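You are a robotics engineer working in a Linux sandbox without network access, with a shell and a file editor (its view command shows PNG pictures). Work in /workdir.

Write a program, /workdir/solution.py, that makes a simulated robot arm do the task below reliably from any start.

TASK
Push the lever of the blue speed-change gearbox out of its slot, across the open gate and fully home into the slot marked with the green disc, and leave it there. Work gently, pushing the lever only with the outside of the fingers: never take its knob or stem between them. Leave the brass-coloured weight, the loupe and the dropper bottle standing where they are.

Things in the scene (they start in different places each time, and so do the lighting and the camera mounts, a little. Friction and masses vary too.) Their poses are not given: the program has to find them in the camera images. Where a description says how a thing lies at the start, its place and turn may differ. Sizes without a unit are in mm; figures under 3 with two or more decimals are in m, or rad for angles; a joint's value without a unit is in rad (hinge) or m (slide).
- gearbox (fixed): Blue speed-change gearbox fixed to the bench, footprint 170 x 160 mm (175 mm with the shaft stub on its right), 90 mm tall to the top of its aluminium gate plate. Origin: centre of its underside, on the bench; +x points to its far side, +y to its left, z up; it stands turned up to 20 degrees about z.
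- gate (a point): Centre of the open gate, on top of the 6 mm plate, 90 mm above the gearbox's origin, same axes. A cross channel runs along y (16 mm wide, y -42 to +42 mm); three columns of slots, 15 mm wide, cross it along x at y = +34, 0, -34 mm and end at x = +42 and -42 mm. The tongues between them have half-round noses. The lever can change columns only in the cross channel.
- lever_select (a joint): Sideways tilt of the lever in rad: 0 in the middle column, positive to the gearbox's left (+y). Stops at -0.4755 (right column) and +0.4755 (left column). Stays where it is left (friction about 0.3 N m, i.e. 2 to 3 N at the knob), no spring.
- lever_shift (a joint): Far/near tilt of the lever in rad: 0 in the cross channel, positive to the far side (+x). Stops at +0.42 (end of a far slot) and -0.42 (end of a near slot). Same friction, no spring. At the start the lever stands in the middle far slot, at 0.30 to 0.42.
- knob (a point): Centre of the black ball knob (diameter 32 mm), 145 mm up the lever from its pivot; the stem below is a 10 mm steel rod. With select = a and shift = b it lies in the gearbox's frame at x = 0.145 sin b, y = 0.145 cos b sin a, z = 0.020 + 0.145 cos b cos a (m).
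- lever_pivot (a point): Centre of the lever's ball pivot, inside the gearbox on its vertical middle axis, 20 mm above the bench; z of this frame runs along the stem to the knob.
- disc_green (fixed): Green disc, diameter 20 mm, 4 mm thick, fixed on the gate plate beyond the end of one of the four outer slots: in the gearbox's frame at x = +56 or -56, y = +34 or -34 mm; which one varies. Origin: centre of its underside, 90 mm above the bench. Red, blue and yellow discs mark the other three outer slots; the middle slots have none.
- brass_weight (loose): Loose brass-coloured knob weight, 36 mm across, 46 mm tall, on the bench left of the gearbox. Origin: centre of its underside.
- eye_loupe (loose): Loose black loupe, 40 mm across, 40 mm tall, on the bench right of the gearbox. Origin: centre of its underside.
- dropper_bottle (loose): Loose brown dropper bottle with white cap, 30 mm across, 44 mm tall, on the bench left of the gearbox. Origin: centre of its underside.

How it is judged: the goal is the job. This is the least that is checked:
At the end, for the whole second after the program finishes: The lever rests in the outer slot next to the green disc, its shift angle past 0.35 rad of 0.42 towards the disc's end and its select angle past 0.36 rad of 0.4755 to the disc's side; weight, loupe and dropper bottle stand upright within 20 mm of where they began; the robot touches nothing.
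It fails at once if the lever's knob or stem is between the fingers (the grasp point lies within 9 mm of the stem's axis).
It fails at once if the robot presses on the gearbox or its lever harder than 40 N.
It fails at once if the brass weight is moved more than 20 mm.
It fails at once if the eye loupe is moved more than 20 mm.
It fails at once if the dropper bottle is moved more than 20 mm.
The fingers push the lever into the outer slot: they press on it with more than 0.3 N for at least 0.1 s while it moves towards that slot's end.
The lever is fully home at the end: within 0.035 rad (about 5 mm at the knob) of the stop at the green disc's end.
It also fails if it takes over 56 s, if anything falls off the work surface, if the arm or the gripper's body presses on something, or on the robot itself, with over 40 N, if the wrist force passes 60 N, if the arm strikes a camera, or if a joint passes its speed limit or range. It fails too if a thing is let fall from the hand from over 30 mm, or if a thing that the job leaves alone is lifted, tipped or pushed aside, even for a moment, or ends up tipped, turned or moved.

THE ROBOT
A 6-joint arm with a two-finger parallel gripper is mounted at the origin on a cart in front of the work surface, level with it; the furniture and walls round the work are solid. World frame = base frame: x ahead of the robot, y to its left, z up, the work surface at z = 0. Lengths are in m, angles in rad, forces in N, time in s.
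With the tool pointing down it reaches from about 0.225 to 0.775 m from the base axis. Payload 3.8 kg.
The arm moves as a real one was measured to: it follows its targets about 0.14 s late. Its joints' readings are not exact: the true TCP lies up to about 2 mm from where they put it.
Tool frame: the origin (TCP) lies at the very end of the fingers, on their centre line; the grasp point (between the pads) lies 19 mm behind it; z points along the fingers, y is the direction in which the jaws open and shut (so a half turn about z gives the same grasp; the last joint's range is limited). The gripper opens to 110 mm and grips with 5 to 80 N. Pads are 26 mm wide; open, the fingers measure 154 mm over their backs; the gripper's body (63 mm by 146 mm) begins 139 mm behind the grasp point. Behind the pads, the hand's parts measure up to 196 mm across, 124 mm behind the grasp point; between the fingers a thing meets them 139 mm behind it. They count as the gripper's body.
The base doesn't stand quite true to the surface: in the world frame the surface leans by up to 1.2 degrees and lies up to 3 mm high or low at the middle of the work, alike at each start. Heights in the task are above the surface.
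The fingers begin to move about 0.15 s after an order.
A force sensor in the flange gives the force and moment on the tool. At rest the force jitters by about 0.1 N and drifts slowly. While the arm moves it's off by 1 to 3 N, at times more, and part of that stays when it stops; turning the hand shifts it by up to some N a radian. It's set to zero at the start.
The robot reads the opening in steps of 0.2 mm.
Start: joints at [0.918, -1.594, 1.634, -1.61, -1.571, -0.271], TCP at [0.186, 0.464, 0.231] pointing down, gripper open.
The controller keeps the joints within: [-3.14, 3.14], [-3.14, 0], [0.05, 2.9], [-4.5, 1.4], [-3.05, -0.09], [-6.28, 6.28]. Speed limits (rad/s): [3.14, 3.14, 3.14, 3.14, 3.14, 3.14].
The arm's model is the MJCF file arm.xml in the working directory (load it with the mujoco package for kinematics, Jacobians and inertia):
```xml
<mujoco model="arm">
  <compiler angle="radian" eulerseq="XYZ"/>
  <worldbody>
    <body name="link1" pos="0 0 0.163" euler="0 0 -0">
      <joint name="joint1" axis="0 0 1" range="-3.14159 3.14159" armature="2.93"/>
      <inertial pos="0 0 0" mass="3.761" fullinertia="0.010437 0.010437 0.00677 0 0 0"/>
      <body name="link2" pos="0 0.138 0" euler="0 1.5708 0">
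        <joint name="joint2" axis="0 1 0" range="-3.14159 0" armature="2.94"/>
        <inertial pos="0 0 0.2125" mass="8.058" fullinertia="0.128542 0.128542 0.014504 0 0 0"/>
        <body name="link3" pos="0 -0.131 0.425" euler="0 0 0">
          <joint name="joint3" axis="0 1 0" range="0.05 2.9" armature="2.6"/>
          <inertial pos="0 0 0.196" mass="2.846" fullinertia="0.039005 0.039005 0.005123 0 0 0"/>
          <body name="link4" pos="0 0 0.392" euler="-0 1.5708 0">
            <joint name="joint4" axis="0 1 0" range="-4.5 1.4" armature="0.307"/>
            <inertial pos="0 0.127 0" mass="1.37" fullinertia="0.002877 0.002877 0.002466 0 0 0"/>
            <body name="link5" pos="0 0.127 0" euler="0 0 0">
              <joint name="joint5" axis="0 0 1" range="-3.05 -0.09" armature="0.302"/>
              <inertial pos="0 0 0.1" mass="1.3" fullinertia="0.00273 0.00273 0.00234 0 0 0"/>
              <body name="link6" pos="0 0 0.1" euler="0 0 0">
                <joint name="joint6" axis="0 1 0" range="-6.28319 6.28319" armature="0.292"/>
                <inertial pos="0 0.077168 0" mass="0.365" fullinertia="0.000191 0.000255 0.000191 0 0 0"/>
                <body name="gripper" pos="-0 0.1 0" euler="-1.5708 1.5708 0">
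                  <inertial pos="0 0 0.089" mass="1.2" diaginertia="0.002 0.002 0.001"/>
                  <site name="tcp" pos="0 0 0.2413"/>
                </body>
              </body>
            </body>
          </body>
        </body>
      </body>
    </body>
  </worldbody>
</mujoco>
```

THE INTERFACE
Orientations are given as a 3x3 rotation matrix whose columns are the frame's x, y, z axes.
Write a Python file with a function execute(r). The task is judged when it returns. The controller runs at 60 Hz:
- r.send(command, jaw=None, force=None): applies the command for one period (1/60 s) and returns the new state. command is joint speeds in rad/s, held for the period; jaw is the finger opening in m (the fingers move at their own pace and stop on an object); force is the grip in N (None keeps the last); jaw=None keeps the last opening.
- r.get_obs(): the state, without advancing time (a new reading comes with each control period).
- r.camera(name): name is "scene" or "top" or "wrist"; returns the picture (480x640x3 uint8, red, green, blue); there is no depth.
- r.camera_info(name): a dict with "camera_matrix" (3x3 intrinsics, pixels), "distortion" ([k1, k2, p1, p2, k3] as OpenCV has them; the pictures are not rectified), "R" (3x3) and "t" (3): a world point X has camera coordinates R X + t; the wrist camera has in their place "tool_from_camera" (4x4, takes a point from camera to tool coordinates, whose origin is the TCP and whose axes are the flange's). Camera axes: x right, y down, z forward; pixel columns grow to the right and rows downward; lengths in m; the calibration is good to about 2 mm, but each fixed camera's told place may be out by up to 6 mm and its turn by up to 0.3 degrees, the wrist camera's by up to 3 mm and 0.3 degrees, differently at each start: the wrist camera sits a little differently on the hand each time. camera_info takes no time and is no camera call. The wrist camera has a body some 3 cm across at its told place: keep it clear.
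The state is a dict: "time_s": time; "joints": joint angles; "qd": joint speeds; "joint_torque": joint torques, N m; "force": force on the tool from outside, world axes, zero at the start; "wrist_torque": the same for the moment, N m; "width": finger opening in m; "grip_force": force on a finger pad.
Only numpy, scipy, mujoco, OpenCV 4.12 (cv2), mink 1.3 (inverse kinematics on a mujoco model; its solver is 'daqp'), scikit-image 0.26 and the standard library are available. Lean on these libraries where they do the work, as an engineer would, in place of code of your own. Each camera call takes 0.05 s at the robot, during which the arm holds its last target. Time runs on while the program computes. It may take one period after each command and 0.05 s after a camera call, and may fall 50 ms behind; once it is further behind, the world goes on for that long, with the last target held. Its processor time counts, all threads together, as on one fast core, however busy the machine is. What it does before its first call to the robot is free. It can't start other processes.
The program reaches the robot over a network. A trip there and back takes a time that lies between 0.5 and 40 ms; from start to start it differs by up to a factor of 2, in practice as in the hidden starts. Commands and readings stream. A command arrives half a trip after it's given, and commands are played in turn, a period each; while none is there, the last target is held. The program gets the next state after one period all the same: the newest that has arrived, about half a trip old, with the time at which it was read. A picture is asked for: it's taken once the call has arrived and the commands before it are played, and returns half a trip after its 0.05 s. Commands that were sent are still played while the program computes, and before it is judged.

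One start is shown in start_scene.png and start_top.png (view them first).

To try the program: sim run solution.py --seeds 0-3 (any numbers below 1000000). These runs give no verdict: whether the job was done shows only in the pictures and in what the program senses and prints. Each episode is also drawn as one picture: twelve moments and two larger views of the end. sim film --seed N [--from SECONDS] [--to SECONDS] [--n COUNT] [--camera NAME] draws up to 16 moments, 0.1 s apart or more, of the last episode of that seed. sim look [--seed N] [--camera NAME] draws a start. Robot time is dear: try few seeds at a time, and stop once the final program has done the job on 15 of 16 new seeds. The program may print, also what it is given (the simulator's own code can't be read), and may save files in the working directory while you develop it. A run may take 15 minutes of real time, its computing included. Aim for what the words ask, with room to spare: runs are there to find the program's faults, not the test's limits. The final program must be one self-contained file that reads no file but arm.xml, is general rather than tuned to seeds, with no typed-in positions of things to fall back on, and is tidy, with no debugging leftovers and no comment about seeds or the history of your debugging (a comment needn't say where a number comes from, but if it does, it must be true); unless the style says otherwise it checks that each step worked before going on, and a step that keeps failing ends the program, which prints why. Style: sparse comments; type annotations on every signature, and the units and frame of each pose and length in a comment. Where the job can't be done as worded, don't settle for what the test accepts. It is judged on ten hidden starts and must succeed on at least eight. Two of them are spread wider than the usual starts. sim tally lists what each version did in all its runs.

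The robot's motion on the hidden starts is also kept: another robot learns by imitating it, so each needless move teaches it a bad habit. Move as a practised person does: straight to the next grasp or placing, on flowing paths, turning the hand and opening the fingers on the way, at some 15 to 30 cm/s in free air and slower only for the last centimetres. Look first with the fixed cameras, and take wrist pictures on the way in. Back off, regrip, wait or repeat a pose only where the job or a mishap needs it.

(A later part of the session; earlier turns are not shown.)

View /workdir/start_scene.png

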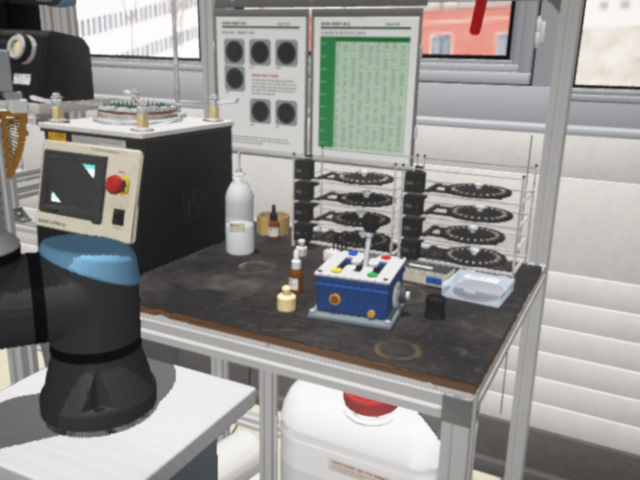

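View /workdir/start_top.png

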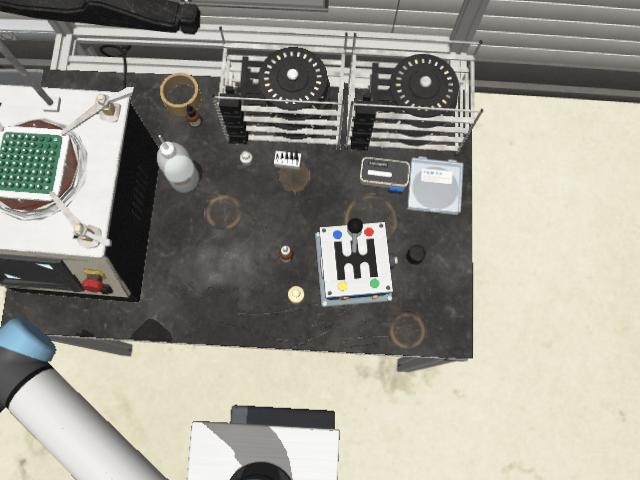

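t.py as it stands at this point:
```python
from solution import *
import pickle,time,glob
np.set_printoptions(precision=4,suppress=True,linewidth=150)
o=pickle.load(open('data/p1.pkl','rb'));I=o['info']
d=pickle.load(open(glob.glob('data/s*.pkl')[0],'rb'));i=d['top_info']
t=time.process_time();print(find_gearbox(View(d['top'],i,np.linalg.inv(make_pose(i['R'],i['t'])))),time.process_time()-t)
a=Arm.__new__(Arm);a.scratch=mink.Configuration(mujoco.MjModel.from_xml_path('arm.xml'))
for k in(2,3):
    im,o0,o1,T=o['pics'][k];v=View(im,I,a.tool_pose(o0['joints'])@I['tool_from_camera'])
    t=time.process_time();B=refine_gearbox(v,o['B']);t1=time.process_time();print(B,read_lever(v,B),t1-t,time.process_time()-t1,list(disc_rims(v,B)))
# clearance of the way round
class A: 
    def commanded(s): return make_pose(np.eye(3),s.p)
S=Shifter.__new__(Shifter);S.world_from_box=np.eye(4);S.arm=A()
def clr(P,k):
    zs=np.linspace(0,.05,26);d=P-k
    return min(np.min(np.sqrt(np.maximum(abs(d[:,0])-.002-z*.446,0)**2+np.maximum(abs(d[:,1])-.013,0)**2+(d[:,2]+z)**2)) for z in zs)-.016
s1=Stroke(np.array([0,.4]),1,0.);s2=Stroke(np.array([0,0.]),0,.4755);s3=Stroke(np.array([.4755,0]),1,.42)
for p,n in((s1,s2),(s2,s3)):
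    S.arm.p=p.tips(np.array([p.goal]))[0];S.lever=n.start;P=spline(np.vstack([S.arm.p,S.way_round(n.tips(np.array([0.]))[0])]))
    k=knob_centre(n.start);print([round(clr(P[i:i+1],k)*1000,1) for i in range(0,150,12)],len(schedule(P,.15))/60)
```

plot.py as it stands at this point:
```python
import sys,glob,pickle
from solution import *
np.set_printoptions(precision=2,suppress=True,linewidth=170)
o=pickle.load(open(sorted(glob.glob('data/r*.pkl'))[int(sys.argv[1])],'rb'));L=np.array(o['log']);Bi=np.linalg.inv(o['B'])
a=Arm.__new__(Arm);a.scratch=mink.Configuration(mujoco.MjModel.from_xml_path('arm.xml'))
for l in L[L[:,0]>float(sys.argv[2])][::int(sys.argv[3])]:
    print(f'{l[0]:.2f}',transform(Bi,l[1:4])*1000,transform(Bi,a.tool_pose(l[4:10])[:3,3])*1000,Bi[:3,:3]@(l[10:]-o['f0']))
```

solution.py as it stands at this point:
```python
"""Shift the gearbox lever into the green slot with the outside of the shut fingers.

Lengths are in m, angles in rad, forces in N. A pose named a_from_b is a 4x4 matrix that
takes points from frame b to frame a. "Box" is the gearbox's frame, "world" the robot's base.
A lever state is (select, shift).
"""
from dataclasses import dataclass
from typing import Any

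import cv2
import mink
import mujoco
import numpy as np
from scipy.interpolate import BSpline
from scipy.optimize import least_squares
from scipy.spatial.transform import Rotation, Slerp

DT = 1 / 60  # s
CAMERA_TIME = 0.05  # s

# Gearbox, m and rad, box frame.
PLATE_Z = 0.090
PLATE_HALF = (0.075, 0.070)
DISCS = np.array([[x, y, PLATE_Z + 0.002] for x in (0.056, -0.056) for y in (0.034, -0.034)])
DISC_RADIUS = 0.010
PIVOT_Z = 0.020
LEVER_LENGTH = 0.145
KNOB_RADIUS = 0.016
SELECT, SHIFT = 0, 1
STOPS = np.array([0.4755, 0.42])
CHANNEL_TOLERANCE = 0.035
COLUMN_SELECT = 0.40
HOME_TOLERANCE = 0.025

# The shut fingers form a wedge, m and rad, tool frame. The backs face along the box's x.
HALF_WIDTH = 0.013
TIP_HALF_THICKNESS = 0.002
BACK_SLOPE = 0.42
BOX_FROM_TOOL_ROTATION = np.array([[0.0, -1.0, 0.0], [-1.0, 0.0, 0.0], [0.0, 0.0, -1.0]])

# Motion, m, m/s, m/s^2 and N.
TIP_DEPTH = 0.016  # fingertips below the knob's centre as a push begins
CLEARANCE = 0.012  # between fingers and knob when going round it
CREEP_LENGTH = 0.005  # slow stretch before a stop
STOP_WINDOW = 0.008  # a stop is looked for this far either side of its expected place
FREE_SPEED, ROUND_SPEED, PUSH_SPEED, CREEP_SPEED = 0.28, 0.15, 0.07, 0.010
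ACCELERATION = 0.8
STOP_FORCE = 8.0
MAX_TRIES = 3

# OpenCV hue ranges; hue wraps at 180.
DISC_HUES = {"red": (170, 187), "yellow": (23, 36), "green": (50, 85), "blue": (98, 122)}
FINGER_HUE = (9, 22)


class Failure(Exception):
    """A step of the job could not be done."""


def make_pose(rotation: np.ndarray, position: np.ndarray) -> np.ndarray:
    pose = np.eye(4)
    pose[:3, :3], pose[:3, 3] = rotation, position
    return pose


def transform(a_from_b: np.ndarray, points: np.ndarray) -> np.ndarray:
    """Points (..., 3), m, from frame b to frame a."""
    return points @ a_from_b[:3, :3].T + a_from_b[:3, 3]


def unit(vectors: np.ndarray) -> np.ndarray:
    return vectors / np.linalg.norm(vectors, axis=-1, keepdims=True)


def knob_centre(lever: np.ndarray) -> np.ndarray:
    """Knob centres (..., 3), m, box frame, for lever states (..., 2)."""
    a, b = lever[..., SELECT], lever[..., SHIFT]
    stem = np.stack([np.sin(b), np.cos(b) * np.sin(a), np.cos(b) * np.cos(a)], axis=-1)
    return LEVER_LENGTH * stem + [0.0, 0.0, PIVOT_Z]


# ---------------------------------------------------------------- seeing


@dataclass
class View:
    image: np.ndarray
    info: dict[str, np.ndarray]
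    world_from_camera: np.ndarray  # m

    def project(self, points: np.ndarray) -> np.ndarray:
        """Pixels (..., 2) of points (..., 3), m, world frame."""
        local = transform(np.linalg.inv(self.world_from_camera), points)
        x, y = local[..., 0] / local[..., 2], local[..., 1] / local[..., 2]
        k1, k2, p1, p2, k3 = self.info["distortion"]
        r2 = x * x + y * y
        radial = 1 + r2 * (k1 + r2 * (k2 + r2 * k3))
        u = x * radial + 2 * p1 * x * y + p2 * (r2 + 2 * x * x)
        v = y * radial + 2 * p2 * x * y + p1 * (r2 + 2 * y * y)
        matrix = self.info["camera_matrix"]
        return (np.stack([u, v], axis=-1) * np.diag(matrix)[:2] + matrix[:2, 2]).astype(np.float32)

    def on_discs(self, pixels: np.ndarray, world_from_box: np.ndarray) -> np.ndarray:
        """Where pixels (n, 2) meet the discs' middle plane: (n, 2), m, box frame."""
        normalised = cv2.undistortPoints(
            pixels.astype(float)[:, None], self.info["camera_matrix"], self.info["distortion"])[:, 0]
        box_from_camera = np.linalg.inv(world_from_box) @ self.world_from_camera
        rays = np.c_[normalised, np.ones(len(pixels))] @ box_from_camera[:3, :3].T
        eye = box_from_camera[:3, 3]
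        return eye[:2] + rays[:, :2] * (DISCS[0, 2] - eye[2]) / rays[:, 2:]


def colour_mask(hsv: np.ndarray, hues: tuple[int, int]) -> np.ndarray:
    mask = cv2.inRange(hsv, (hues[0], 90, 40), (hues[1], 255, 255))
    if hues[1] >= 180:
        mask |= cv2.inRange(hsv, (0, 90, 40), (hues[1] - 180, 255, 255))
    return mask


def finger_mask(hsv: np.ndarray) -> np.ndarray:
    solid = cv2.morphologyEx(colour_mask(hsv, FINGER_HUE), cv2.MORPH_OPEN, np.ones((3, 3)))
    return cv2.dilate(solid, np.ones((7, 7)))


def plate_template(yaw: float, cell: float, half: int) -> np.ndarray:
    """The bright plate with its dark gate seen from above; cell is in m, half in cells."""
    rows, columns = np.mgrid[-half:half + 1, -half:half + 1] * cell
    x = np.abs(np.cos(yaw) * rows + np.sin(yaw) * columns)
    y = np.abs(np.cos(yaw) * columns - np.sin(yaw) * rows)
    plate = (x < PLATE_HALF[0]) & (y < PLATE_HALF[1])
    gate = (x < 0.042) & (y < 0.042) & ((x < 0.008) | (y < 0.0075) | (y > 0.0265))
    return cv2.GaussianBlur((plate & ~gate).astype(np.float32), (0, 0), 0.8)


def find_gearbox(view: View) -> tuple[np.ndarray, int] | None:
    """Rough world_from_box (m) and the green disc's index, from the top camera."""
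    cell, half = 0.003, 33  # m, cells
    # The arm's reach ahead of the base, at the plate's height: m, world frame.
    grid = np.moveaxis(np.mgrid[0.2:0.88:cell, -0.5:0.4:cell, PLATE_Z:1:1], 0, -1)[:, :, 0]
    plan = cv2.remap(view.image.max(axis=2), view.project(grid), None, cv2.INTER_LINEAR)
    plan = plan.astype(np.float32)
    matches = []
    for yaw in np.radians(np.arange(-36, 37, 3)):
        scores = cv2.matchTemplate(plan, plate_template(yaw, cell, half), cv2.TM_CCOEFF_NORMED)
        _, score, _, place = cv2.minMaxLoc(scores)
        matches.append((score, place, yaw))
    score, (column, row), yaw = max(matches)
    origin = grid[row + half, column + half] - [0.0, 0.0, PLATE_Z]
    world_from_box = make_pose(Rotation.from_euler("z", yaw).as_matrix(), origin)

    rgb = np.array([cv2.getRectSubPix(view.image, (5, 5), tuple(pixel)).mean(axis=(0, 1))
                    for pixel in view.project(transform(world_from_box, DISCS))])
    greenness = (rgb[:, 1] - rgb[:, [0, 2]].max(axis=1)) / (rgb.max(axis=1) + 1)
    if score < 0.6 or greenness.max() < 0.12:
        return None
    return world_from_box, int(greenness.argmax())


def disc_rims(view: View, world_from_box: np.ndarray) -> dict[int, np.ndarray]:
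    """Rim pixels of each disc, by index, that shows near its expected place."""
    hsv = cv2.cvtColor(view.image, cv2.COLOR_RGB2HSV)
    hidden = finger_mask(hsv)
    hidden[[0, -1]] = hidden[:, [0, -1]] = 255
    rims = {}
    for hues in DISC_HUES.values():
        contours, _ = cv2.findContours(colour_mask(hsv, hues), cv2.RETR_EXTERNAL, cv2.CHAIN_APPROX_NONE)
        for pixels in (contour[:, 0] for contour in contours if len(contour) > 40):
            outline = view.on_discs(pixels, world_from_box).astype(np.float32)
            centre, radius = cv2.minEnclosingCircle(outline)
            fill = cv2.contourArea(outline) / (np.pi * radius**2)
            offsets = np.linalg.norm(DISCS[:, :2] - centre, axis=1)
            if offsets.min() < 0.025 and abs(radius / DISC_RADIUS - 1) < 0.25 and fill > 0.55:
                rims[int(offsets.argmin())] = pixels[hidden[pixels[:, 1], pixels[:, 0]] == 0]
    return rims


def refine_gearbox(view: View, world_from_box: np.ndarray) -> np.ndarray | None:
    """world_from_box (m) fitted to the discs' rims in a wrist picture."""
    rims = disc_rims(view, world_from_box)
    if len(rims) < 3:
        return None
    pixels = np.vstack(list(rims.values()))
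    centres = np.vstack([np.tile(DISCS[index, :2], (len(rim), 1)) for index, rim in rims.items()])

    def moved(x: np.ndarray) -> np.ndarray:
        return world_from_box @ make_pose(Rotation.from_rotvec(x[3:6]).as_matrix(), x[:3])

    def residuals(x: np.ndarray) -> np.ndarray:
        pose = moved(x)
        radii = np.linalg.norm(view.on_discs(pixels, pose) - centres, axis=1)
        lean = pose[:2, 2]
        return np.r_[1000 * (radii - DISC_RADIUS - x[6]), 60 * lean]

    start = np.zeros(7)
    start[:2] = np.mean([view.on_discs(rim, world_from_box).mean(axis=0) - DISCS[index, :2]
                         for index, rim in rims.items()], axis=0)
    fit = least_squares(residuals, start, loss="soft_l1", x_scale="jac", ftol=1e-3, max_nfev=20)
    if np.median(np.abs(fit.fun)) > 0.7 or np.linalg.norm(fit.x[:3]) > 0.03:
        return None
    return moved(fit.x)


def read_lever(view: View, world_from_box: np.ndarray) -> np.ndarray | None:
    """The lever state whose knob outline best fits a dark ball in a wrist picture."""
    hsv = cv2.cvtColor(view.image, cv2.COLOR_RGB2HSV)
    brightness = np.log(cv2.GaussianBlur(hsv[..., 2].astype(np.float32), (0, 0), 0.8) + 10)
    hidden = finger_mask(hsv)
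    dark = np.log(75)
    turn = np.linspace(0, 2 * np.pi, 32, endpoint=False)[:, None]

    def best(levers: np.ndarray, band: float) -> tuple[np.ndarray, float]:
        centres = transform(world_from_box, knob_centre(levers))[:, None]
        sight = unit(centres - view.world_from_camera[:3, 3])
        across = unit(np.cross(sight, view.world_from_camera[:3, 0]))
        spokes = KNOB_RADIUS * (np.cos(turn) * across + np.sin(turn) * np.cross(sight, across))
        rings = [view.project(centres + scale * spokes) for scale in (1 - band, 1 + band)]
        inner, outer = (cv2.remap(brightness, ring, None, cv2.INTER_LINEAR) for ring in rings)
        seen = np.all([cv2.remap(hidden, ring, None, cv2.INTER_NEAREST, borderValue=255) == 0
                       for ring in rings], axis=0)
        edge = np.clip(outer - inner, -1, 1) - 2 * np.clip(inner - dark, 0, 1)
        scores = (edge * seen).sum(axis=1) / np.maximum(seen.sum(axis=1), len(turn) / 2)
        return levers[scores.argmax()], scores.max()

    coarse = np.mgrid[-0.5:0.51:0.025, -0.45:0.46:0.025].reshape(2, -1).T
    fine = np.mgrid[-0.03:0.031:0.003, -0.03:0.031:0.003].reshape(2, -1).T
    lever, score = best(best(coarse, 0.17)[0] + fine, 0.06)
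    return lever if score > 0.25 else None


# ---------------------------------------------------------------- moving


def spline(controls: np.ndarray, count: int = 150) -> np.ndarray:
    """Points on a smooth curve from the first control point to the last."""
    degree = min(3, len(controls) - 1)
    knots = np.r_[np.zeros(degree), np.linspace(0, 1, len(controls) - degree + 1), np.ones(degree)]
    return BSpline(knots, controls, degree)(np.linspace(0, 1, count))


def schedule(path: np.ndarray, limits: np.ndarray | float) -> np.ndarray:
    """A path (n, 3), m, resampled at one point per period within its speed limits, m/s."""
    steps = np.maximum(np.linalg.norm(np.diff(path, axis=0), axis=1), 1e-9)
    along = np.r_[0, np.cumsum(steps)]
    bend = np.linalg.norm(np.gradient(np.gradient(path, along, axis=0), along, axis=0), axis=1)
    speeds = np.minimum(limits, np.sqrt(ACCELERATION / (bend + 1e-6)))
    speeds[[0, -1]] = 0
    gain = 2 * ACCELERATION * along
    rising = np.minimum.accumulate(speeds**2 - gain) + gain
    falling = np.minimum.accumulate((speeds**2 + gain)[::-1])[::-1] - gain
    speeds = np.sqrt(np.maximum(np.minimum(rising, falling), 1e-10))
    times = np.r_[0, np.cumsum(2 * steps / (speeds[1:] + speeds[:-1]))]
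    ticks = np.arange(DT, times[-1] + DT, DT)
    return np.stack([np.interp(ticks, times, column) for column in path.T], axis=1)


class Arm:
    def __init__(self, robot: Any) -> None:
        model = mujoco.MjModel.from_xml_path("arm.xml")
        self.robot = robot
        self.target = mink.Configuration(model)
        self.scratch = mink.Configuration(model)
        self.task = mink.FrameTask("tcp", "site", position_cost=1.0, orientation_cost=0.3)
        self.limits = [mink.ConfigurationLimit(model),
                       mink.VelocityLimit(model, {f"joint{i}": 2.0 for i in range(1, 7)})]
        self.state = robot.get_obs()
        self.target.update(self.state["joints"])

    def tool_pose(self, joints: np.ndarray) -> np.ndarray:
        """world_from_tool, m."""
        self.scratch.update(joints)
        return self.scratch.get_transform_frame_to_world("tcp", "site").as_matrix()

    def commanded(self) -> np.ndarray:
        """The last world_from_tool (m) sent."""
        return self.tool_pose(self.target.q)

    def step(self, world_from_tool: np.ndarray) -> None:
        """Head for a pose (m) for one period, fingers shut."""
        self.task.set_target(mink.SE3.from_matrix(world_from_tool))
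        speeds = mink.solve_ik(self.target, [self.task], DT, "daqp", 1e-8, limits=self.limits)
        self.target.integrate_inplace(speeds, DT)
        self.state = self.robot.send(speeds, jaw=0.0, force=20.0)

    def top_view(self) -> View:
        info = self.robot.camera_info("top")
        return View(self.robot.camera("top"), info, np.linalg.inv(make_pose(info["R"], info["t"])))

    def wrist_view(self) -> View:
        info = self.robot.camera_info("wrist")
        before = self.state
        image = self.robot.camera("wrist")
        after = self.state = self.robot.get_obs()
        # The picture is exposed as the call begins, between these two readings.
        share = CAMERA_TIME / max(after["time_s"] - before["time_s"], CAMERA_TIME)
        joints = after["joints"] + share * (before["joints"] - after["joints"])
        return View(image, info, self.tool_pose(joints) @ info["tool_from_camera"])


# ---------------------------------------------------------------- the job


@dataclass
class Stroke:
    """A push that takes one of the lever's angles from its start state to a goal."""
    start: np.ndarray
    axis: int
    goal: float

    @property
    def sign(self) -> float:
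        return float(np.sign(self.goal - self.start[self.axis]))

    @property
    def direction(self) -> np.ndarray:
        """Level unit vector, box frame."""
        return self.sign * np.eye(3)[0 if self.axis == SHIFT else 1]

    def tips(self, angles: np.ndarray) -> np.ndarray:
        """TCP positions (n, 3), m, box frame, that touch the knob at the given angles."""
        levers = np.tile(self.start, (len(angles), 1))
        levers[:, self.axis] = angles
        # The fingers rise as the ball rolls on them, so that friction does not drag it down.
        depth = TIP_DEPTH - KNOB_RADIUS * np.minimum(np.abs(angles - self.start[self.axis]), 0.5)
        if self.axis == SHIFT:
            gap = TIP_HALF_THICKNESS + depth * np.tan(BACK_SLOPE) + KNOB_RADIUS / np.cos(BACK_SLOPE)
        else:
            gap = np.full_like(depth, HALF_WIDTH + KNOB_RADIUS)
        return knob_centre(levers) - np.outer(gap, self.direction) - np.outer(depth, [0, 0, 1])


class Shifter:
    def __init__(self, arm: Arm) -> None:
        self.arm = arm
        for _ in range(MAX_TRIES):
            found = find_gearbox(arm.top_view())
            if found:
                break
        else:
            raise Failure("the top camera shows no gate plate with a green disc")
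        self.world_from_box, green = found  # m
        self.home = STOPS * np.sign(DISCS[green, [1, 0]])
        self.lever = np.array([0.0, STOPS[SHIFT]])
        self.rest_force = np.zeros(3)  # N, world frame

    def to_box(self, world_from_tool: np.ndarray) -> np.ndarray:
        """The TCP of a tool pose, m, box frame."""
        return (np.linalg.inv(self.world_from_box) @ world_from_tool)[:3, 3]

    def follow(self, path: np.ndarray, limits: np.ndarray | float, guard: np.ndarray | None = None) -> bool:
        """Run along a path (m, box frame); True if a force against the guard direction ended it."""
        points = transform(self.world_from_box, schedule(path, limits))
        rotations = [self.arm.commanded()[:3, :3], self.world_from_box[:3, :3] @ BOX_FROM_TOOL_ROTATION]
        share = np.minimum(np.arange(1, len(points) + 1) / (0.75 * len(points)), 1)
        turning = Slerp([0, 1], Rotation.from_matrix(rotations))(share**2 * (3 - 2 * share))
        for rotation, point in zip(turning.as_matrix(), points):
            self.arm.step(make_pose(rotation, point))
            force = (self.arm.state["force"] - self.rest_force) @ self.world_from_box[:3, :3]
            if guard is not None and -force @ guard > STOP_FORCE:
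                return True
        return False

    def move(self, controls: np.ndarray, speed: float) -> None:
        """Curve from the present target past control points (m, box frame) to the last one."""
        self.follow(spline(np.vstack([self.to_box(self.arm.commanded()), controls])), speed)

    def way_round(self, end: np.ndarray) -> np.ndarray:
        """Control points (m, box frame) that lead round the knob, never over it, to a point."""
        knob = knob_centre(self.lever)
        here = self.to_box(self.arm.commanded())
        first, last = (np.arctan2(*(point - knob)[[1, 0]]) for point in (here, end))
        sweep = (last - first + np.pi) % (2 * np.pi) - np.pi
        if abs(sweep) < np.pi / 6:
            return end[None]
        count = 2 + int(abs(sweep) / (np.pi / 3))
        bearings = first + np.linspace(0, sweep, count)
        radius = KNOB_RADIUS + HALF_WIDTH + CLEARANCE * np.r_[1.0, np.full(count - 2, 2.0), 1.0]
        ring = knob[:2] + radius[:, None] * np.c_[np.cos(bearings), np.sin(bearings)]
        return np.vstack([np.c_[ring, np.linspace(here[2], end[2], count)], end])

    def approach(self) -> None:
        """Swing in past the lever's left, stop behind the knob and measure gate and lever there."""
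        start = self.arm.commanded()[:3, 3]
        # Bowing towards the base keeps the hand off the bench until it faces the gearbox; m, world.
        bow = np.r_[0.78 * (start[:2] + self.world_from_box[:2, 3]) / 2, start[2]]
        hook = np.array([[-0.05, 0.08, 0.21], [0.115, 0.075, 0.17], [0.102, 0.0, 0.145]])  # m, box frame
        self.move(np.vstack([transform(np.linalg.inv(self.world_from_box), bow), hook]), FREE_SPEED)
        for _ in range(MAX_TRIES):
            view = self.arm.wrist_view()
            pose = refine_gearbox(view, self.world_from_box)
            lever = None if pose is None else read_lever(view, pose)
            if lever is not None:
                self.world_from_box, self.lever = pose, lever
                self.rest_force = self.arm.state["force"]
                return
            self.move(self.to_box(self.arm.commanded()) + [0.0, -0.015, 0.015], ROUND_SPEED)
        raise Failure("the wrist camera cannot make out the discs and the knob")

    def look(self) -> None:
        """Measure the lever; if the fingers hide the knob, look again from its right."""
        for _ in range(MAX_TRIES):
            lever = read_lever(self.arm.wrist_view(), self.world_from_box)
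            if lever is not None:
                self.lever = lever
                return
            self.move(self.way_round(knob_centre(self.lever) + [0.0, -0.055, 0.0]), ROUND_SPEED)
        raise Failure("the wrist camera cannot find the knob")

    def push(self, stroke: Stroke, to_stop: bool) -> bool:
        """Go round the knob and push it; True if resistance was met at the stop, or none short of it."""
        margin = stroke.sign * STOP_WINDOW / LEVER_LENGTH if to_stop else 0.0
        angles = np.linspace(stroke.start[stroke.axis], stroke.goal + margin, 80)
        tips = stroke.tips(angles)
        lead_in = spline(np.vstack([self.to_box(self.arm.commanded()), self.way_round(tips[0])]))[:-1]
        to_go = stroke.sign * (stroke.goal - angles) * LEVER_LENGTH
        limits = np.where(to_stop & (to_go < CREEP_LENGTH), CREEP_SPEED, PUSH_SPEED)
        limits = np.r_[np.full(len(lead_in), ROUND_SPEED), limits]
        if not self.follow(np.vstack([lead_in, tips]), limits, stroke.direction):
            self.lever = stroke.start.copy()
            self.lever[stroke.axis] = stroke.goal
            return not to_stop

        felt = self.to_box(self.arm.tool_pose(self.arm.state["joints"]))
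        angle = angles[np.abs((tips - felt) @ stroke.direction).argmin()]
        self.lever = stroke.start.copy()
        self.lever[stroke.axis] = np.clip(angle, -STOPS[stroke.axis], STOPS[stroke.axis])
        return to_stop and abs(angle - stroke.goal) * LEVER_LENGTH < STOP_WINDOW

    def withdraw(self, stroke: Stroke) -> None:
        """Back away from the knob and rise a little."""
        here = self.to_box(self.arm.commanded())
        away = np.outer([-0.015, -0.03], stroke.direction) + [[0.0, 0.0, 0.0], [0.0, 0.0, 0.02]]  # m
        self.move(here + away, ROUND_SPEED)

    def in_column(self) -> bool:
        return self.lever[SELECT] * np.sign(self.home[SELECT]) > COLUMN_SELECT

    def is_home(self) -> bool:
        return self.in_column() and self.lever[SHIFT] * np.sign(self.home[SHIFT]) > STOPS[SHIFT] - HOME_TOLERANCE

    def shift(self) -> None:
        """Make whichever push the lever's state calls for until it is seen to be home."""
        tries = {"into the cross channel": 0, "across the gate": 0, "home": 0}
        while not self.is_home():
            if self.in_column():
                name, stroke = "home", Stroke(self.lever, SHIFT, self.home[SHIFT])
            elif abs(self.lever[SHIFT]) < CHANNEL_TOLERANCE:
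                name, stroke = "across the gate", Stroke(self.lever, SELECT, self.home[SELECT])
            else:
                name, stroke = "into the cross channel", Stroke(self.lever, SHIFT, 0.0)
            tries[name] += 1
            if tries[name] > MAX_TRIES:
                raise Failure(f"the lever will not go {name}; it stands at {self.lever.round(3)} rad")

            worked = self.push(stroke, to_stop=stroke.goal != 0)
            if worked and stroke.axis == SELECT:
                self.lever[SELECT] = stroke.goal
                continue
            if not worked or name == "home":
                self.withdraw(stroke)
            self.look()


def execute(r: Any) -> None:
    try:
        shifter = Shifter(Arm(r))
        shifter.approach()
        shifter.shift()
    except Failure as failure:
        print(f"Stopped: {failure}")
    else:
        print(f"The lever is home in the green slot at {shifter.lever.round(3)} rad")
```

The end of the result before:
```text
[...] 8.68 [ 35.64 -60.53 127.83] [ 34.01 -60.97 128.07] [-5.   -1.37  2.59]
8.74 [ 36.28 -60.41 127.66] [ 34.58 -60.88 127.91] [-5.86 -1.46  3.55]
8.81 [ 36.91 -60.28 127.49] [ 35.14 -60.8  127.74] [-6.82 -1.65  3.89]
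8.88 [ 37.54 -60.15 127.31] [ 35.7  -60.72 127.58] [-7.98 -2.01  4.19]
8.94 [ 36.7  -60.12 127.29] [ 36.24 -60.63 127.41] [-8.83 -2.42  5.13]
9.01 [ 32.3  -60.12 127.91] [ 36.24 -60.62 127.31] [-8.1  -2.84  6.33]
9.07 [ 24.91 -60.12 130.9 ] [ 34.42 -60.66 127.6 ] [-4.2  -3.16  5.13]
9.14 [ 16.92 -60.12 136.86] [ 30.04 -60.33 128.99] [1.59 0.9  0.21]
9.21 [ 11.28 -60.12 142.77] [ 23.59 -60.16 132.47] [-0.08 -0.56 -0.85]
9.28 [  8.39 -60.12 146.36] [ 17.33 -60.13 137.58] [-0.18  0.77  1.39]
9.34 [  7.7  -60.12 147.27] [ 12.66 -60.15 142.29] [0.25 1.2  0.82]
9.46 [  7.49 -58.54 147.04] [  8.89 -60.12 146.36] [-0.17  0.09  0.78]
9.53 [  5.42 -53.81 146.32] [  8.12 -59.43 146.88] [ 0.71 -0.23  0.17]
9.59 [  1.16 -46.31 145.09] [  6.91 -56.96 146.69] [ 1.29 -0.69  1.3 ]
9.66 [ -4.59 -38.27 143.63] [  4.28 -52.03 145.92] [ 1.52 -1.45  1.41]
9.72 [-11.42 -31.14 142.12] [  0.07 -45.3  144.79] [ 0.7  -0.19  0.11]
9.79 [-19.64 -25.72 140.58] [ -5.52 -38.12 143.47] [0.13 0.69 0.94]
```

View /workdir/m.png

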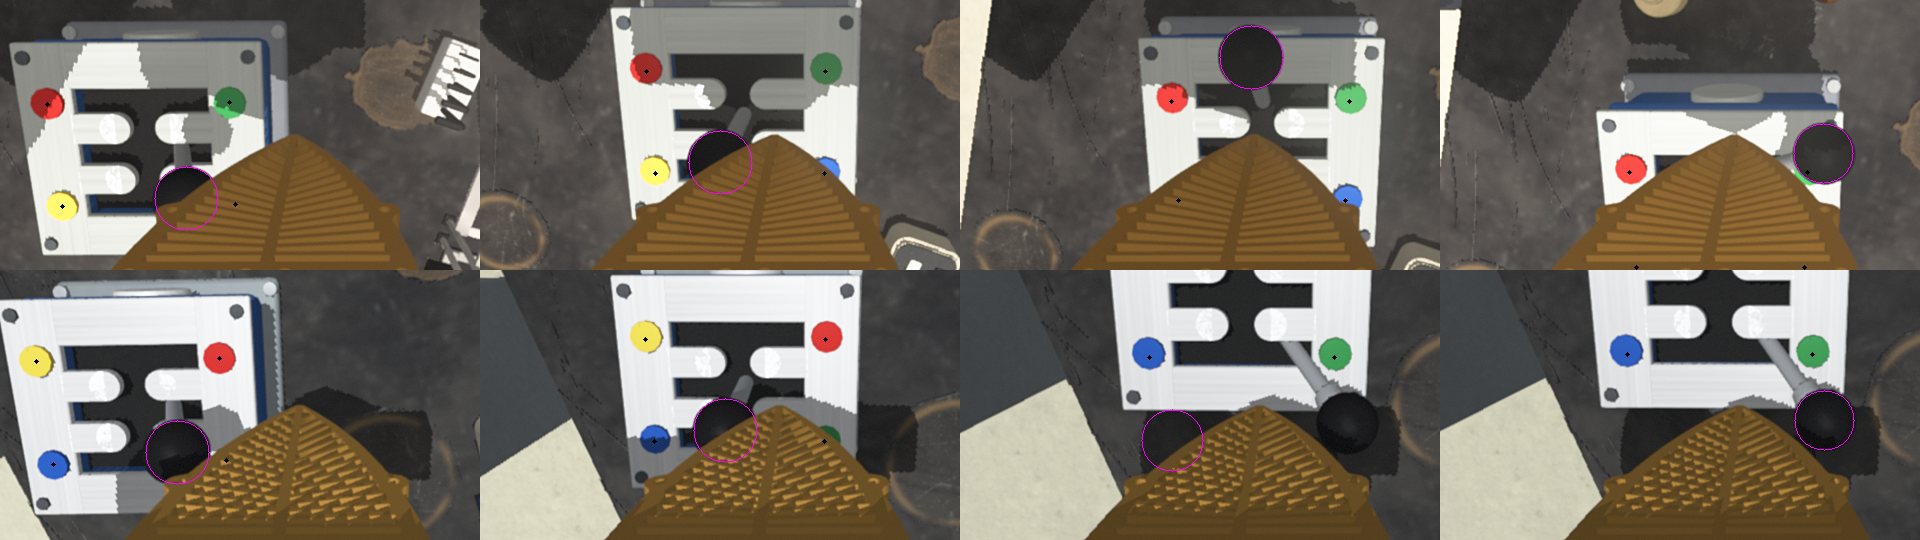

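```bash
cd /workdir; cat > ed.py <<'E'
s=open('solution.py').read()
def rep(a,b):
    global s
    assert s.count(a)==1,a
    s=s.replace(a,b)
rep('''def read_lever(view: View, world_from_box: np.ndarray) -> np.ndarray | None:
    """The lever state whose knob outline best fits a dark ball in a wrist picture."""''',
'''def camera_offset(view: View) -> np.ndarray:
    """How far the wrist camera sits from its told place (m, camera frame), by the fingertips."""
    tool_view = View(view.image, view.info, view.info["tool_from_camera"])
    # The side of the wedge that faces the camera: m, tool frame.
    wedge = np.array([[-HALF_WIDTH, side * (TIP_HALF_THICKNESS + height * np.tan(BACK_SLOPE)), -height]
                      for side, height in ((-1, 0.05), (-1, 0.0), (1, 0.0), (1, 0.05))])
    outline = tool_view.project(wedge)
    tip = outline[1:3].mean(axis=0)
    size, reach = np.array([71, 41]), 14  # pixels
    template = np.zeros(size[::-1], np.uint8)
    corners = np.round(16 * (outline - tip + size // 2)).astype(np.int32)
    cv2.fillPoly(template, [corners], 255, shift=4)
    patch = cv2.getRectSubPix(view.image, tuple(size + 2 * reach), tuple(tip))
    fingers = colour_mask(cv2.cvtColor(patch, cv2.COLOR_RGB2HSV), FINGER_HUE)
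    _, score, _, place = cv2.minMaxLoc(cv2.matchTemplate(fingers, template, cv2.TM_CCOEFF_NORMED))
    if score < 0.75:
        return np.zeros(3)
    depth = transform(np.linalg.inv(tool_view.world_from_camera), wedge[1])[2]
    return np.r_[(reach - np.array(place)) * depth / view.info["camera_matrix"][0, 0], 0.0]


def read_lever(view: View, world_from_box: np.ndarray, near: np.ndarray, span: float) -> np.ndarray | None:
    """The lever state within span (rad) of a guess that best fits a dark ball in a wrist picture."""''')
rep('''    coarse = np.mgrid[-0.5:0.51:0.025, -0.45:0.46:0.025].reshape(2, -1).T
''','''    coarse = np.mgrid[-0.5:0.51:0.025, -0.45:0.46:0.025].reshape(2, -1).T
    coarse = coarse[np.abs(coarse - near).max(axis=1) < span]
''')
rep('''        self.state = robot.get_obs()
''','''        self.camera_shift: np.ndarray | None = None  # m, camera frame
        self.state = robot.get_obs()
''')
rep('''        return View(image, info, self.tool_pose(joints) @ info["tool_from_camera"])
''','''        view = View(image, info, self.tool_pose(joints) @ info["tool_from_camera"])
        if self.camera_shift is None:
            self.camera_shift = camera_offset(view)
        view.world_from_camera = view.world_from_camera @ make_pose(np.eye(3), self.camera_shift)
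        return view
''')
open('solution.py','w').write(s)
E
python ed.py; cat > t.py <<'E'
import glob,pickle,solution
from solution import *
src=open('solution.py').read().replace("    if score < 0.75","    print('  tipscore',round(score,2),end=' ')\n    if score < 0.75").replace("    return lever if score >","    print('  knobscore',round(score,2),end=' ')\n    return lever if score >");exec(src)
for f in sorted(glob.glob('data/r*.pkl')):
    o=pickle.load(open(f,'rb'));print(f)
    for n,im,I,T,a,res in o['views']:
        if n=='read_lever':
            v=View(im,I,T);print((camera_offset(v)*1000).round(1),res,end=' ');g=res.copy()
            if abs(g[1]+.219)<.01:g[1]=.42
            print(read_lever(v,a[0],g,.1),read_lever(v,a[0],g,2),read_lever(v,a[0],g*[1,-1]+[0,.2*(abs(g[1])<.1)],.1))
E
python t.py
```

```text
data/r1799219267982819333.pkl
  tipscore 0.95 [ 1.5 -0.5  0. ] [0.    0.315]   knobscore 0.62   knobscore 0.62   knobscore -0.01 [0.    0.315] [0.    0.315] None
  tipscore 0.92 [ 2. -1.  0.] [0.009 0.015]   knobscore 0.67   knobscore 0.67   knobscore 0.01 [0.009 0.015] [0.009 0.015] None
  tipscore 0.94 [2. 0. 0.] [ 0.5   -0.009]   knobscore 0.79   knobscore 0.79   knobscore -0.38 [ 0.5   -0.009] [ 0.5   -0.009] None
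  tipscore 0.95 [ 2. -1.  0.] [0.494 0.428]   knobscore 0.75   knobscore 0.75   knobscore -0.92 [0.494 0.428] [0.494 0.428] None
data/r1799219268660053347.pkl
  tipscore 0.96 [-1.  -0.5  0. ] [-0.007  0.325]   knobscore 0.75   knobscore 0.75   knobscore 0.29 [-0.007  0.325] [-0.007  0.325] [ 0.081 -0.343]
  tipscore 0.93 [-1. -1.  0.] [0.009 0.031]   knobscore 0.69   knobscore 0.69   knobscore 0.31 [0.009 0.031] [0.009 0.031] [0.075 0.209]
  tipscore 0.91 [-1.  -0.5  0. ] [-0.49  -0.219]   knobscore 0.64   knobscore 0.4   knobscore 0.18 [-0.46   0.413] [-0.49  -0.219] None
  tipscore 0.92 [-1.5 -0.5  0. ] [-0.462  0.412]   knobscore 0.64   knobscore 0.64   knobscore 0.18 [-0.462  0.412] [-0.462  0.412] None
```

```bash
cd /workdir; cat > t.py <<'E'
import glob,pickle,solution,sys
from solution import *
np.set_printoptions(precision=2,suppress=True,linewidth=170)
for f in sorted(glob.glob('data/r*.pkl')):
    o=pickle.load(open(f,'rb'));print(f)
    for n,im,I,T,a,res in o['views']:
        if n=='read_lever':
            v=View(im,I,T);B=a[0];out=[]
            for k,p in sorted(disc_rims(v,B).items()):
                q=v.on_discs(p,B)-DISCS[k,:2];x=least_squares(lambda x:np.linalg.norm(q-x[:2],axis=1)-x[2],[0,0,.01]).x;out.append((k,x*1000))
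            P=refine_gearbox(v,B);print(out)
            if P is not None:print('    ',(np.linalg.inv(B)@P@[0,0,.09,1])[:3]*1000,np.degrees(P[:2,2]),read_lever(v,P,res,.1)*100)
E
python t.py
```

```text
data/r1799219267982819333.pkl
[(0, array([-0.08, -0.07,  9.36])), (2, array([-0.04,  0.19,  9.81])), (3, array([ 0.15, -0.13,  9.69]))]
     [ 0.  0. 90.] [0.95 1.18] [ 0.  31.5]
[(0, array([0.25, 1.81, 9.07])), (2, array([-0.06,  1.81,  9.56])), (3, array([-0.02,  1.44,  9.47]))]
     [ 0.26  1.76 89.68] [2.43 1.39] [-0.3  0. ]
[(0, array([0.99, 2.1 , 9.2 ])), (1, array([0.84, 1.27, 9.7 ])), (2, array([0.35, 2.39, 9.57]))]
     [ 0.71  2.65 91.82] [0.71 1.16] [48.1 -1.3]
[(2, array([1.12, 1.98, 9.61]))]
data/r1799219268660053347.pkl
[(0, array([-0.08, -0.06,  9.46])), (2, array([-0.01,  0.18,  9.73])), (3, array([ 0.11, -0.13,  9.73]))]
     [ 0.  0. 90.] [1.37 0.47] [-0.7 32.5]
[(0, array([0.89, 1.74, 9.39])), (2, array([0.26, 1.94, 9.5 ])), (3, array([0.36, 1.68, 9.51]))]
     [ 0.78  2.1  91.37] [1.27 0.13] [0.  2.8]
[(0, array([0.1 , 2.99, 9.44])), (1, array([0.17, 1.97, 9.31])), (2, array([-0.77,  2.65,  9.53])), (3, array([-0.67,  2.36,  9.43]))]
     [-0.2   2.66 92.54] [0.43 0.43] [-50.6 -21.2]
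[(0, array([0.01, 2.99, 9.46])), (1, array([0.1 , 1.93, 9.31])), (2, array([-0.77,  2.61,  9.53])), (3, array([-0.7 ,  2.32,  9.47]))]
     [-0.25  2.62 92.5 ] [0.38 0.55] [-47.9  41.9]
```

```bash
cd /workdir; cat > ed2.py <<'E'
s=open('solution.py').read()
i=s.index('def refine_gearbox');j=s.index('def camera_offset')
s=s[:i]+'''def refine_gearbox(views: list[View], world_from_box: np.ndarray) -> np.ndarray | None:
    """world_from_box (m) fitted to the discs' rims in wrist pictures."""
    rims = [(view, index, rim) for view in views for index, rim in disc_rims(view, world_from_box).items()]
    if len({index for _, index, _ in rims}) < 3:
        return None

    def moved(x: np.ndarray) -> np.ndarray:
        return world_from_box @ make_pose(Rotation.from_rotvec(x[3:6]).as_matrix(), x[:3])

    def spokes(pose: np.ndarray) -> np.ndarray:
        return np.vstack([view.on_discs(rim, pose) - DISCS[index, :2] for view, index, rim in rims])

    def residuals(x: np.ndarray) -> np.ndarray:
        """Rim errors in mm, then a pull towards an upright gearbox; x[6] is the rims' bias in radius."""
        pose = moved(x)
        return np.r_[1000 * (np.linalg.norm(spokes(pose), axis=1) - DISC_RADIUS - x[6]), 60 * pose[:2, 2]]

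    start = np.r_[spokes(world_from_box).mean(axis=0), np.zeros(5)]
    fit = least_squares(residuals, start, loss="soft_l1", x_scale="jac", ftol=1e-3, max_nfev=20)
    if np.median(np.abs(fit.fun)) > 0.9 or np.linalg.norm(fit.x[:3]) > 0.03:
        return None
    return moved(fit.x)


'''+s[j:]
open('solution.py','w').write(s)
E
python ed2.py; cat > t.py <<'E'
import glob,pickle,solution,sys
from solution import *
np.set_printoptions(precision=2,suppress=True,linewidth=170)
for f in sorted(glob.glob('data/r*.pkl')):
    o=pickle.load(open(f,'rb'));print(f)
    V=[(View(im,I,T),a[0],res) for n,im,I,T,a,res in o['views'] if n=='read_lever']
    for sel in ([0,1],[1],[0,1,2,3]):
      B=refine_gearbox([V[k][0] for k in sel],V[0][1]);print(sel,(np.linalg.inv(V[0][1])@B@[0,0,.09,1])[:3]*1000,np.degrees(B[:2,2]))
      for v,_,res in V:
            out=[]
            for k,p in sorted(disc_rims(v,B).items()):
                q=v.on_discs(p,B)-DISCS[k,:2];x=least_squares(lambda x:np.linalg.norm(q-x[:2],axis=1)-x[2],[0,0,.01]).x;out.append((k,x[:2]*1000))
            print('   ',read_lever(v,B,res,.1)*100,out)
    L=np.array(o['log']);k=np.nonzero(np.diff(L[:,0])>.04)[0];print([L[i-2:i+4,0].round(4).tolist() for i in k])
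E
python t.py
```

```text
data/r1799219267982819333.pkl
[0, 1] [ 0.38  1.13 91.43] [0.41 1.  ]
    [-0.6 32.2] [(0, array([-0.03, -0.82])), (2, array([ 0.14, -0.69])), (3, array([ 0.26, -0.8 ]))]
    [0.3 1.8] [(0, array([-0.17,  0.94])), (2, array([-0.09,  0.88])), (3, array([-0.12,  0.72]))]
    [49.4 -0.9] [(0, array([0.37, 1.37])), (1, array([0.19, 1.07])), (2, array([0.24, 1.51]))]
    [49.1 42.8] [(2, array([1.06, 1.25]))]
[1] [ 0.26  1.76 89.68] [2.43 1.39]
    [-1.3 30. ] [(0, array([-0.76, -2.04])), (2, array([ 0.3 , -1.43])), (3, array([ 0.49, -1.59]))]
    [-0.3  0. ] [(0, array([-0.05, -0.05])), (2, array([-0.03,  0.12])), (3, array([ 0.09, -0.07]))]
    [48.8 -2.2] [(0, array([0.85, 0.12])), (1, array([ 0.85, -1.38])), (2, array([0.26, 0.78]))]
    [47.8 41.6] [(2, array([1.1 , 0.58]))]
[0, 1, 2, 3] [ 0.56  1.65 91.2 ] [0.47 1.89]
    [-1.6 31.8] [(0, array([-0.42, -1.59])), (2, array([-0.27, -1.3 ])), (3, array([ 0.43, -1.05]))]
    [-0.9  1.5] [(0, array([-0.31,  0.23])), (2, array([-0.41,  0.29])), (3, array([-0.11,  0.42]))]
    [48.1 -1.2] [(0, array([0.34, 0.58])), (1, array([0.01, 0.42])), (2, array([-0.04,  0.89]))]
    [47.8 42.5] [(2, array([0.75, 0.57]))]
[[3.1167, 3.1333, 3.15, 3.2167, 3.2333, 3.25], [4.2833, 4.3, 4.3167, 4.3917, 4.4083, 4.425], [7.7417, 7.7583, 7.775, 7.8417, 7.8583, 7.875]]
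data/r1799219268660053347.pkl
[0, 1] [ 0.82  1.34 92.28] [0.45 0.66]
    [-1.  33.4] [(0, array([-0.12, -0.86])), (2, array([ 0.1 , -0.83])), (3, array([ 0.07, -0.83]))]
    [0.6 3.7] [(0, array([-0.01,  0.85])), (2, array([-0.01,  0.9 ])), (3, array([-0.03,  0.94]))]
    [-49.7 -21.9] [(0, array([-1. ,  1.4])), (1, array([-1.01,  1.18])), (2, array([-1.1,  1.3])), (3, array([-1.12,  1.35]))]
    [-46.2  40.9] [(0, array([-1.07,  1.39])), (1, array([-1.06,  1.13])), (2, array([-1.1 ,  1.26])), (3, array([-1.15,  1.3 ]))]
[1] [ 0.78  2.1  91.37] [1.27 0.13]
    [-1.6 32.5] [(0, array([-0.56, -1.78])), (2, array([ 0.14, -1.7 ])), (3, array([ 0.09, -1.8 ]))]
    [0.  2.8] [(0, array([-0.01, -0.02])), (2, array([-0.02,  0.03])), (3, array([ 0.03, -0.02]))]
    [-50.6 -22.5] [(0, array([-0.91,  0.89])), (1, array([-0.69,  0.19])), (2, array([-1.11,  0.39])), (3, array([-1.05,  0.42]))]
    [-47.2  40.6] [(0, array([-0.98,  0.88])), (1, array([-0.76,  0.14])), (2, array([-1.11,  0.34])), (3, array([-1.08,  0.37]))]
[0, 1, 2, 3] [ 0.19  2.22 92.  ] [0.89 0.06]
    [-1.6 33.4] [(0, array([ 0.34, -1.8 ])), (2, array([ 1.05, -1.63])), (3, array([ 0.74, -1.73]))]
    [0.3 3.7] [(0, array([ 0.61, -0.07])), (2, array([0.8 , 0.08])), (3, array([0.63, 0.05]))]
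    [-50.3 -21.9] [(0, array([-0.35,  0.6 ])), (1, array([-0.25,  0.13])), (2, array([-0.32,  0.36])), (3, array([-0.45,  0.45]))]
    [-47.5  41.2] [(0, array([-0.42,  0.59])), (1, array([-0.31,  0.08])), (2, array([-0.31,  0.31])), (3, array([-0.48,  0.4 ]))]
[[3.0833, 3.1, 3.1167, 3.1833, 3.2, 3.2167], [4.2833, 4.3, 4.3167, 4.3917, 4.4083, 4.425], [9.3083, 9.325, 9.3417, 9.4083, 9.425, 9.4417]]
```

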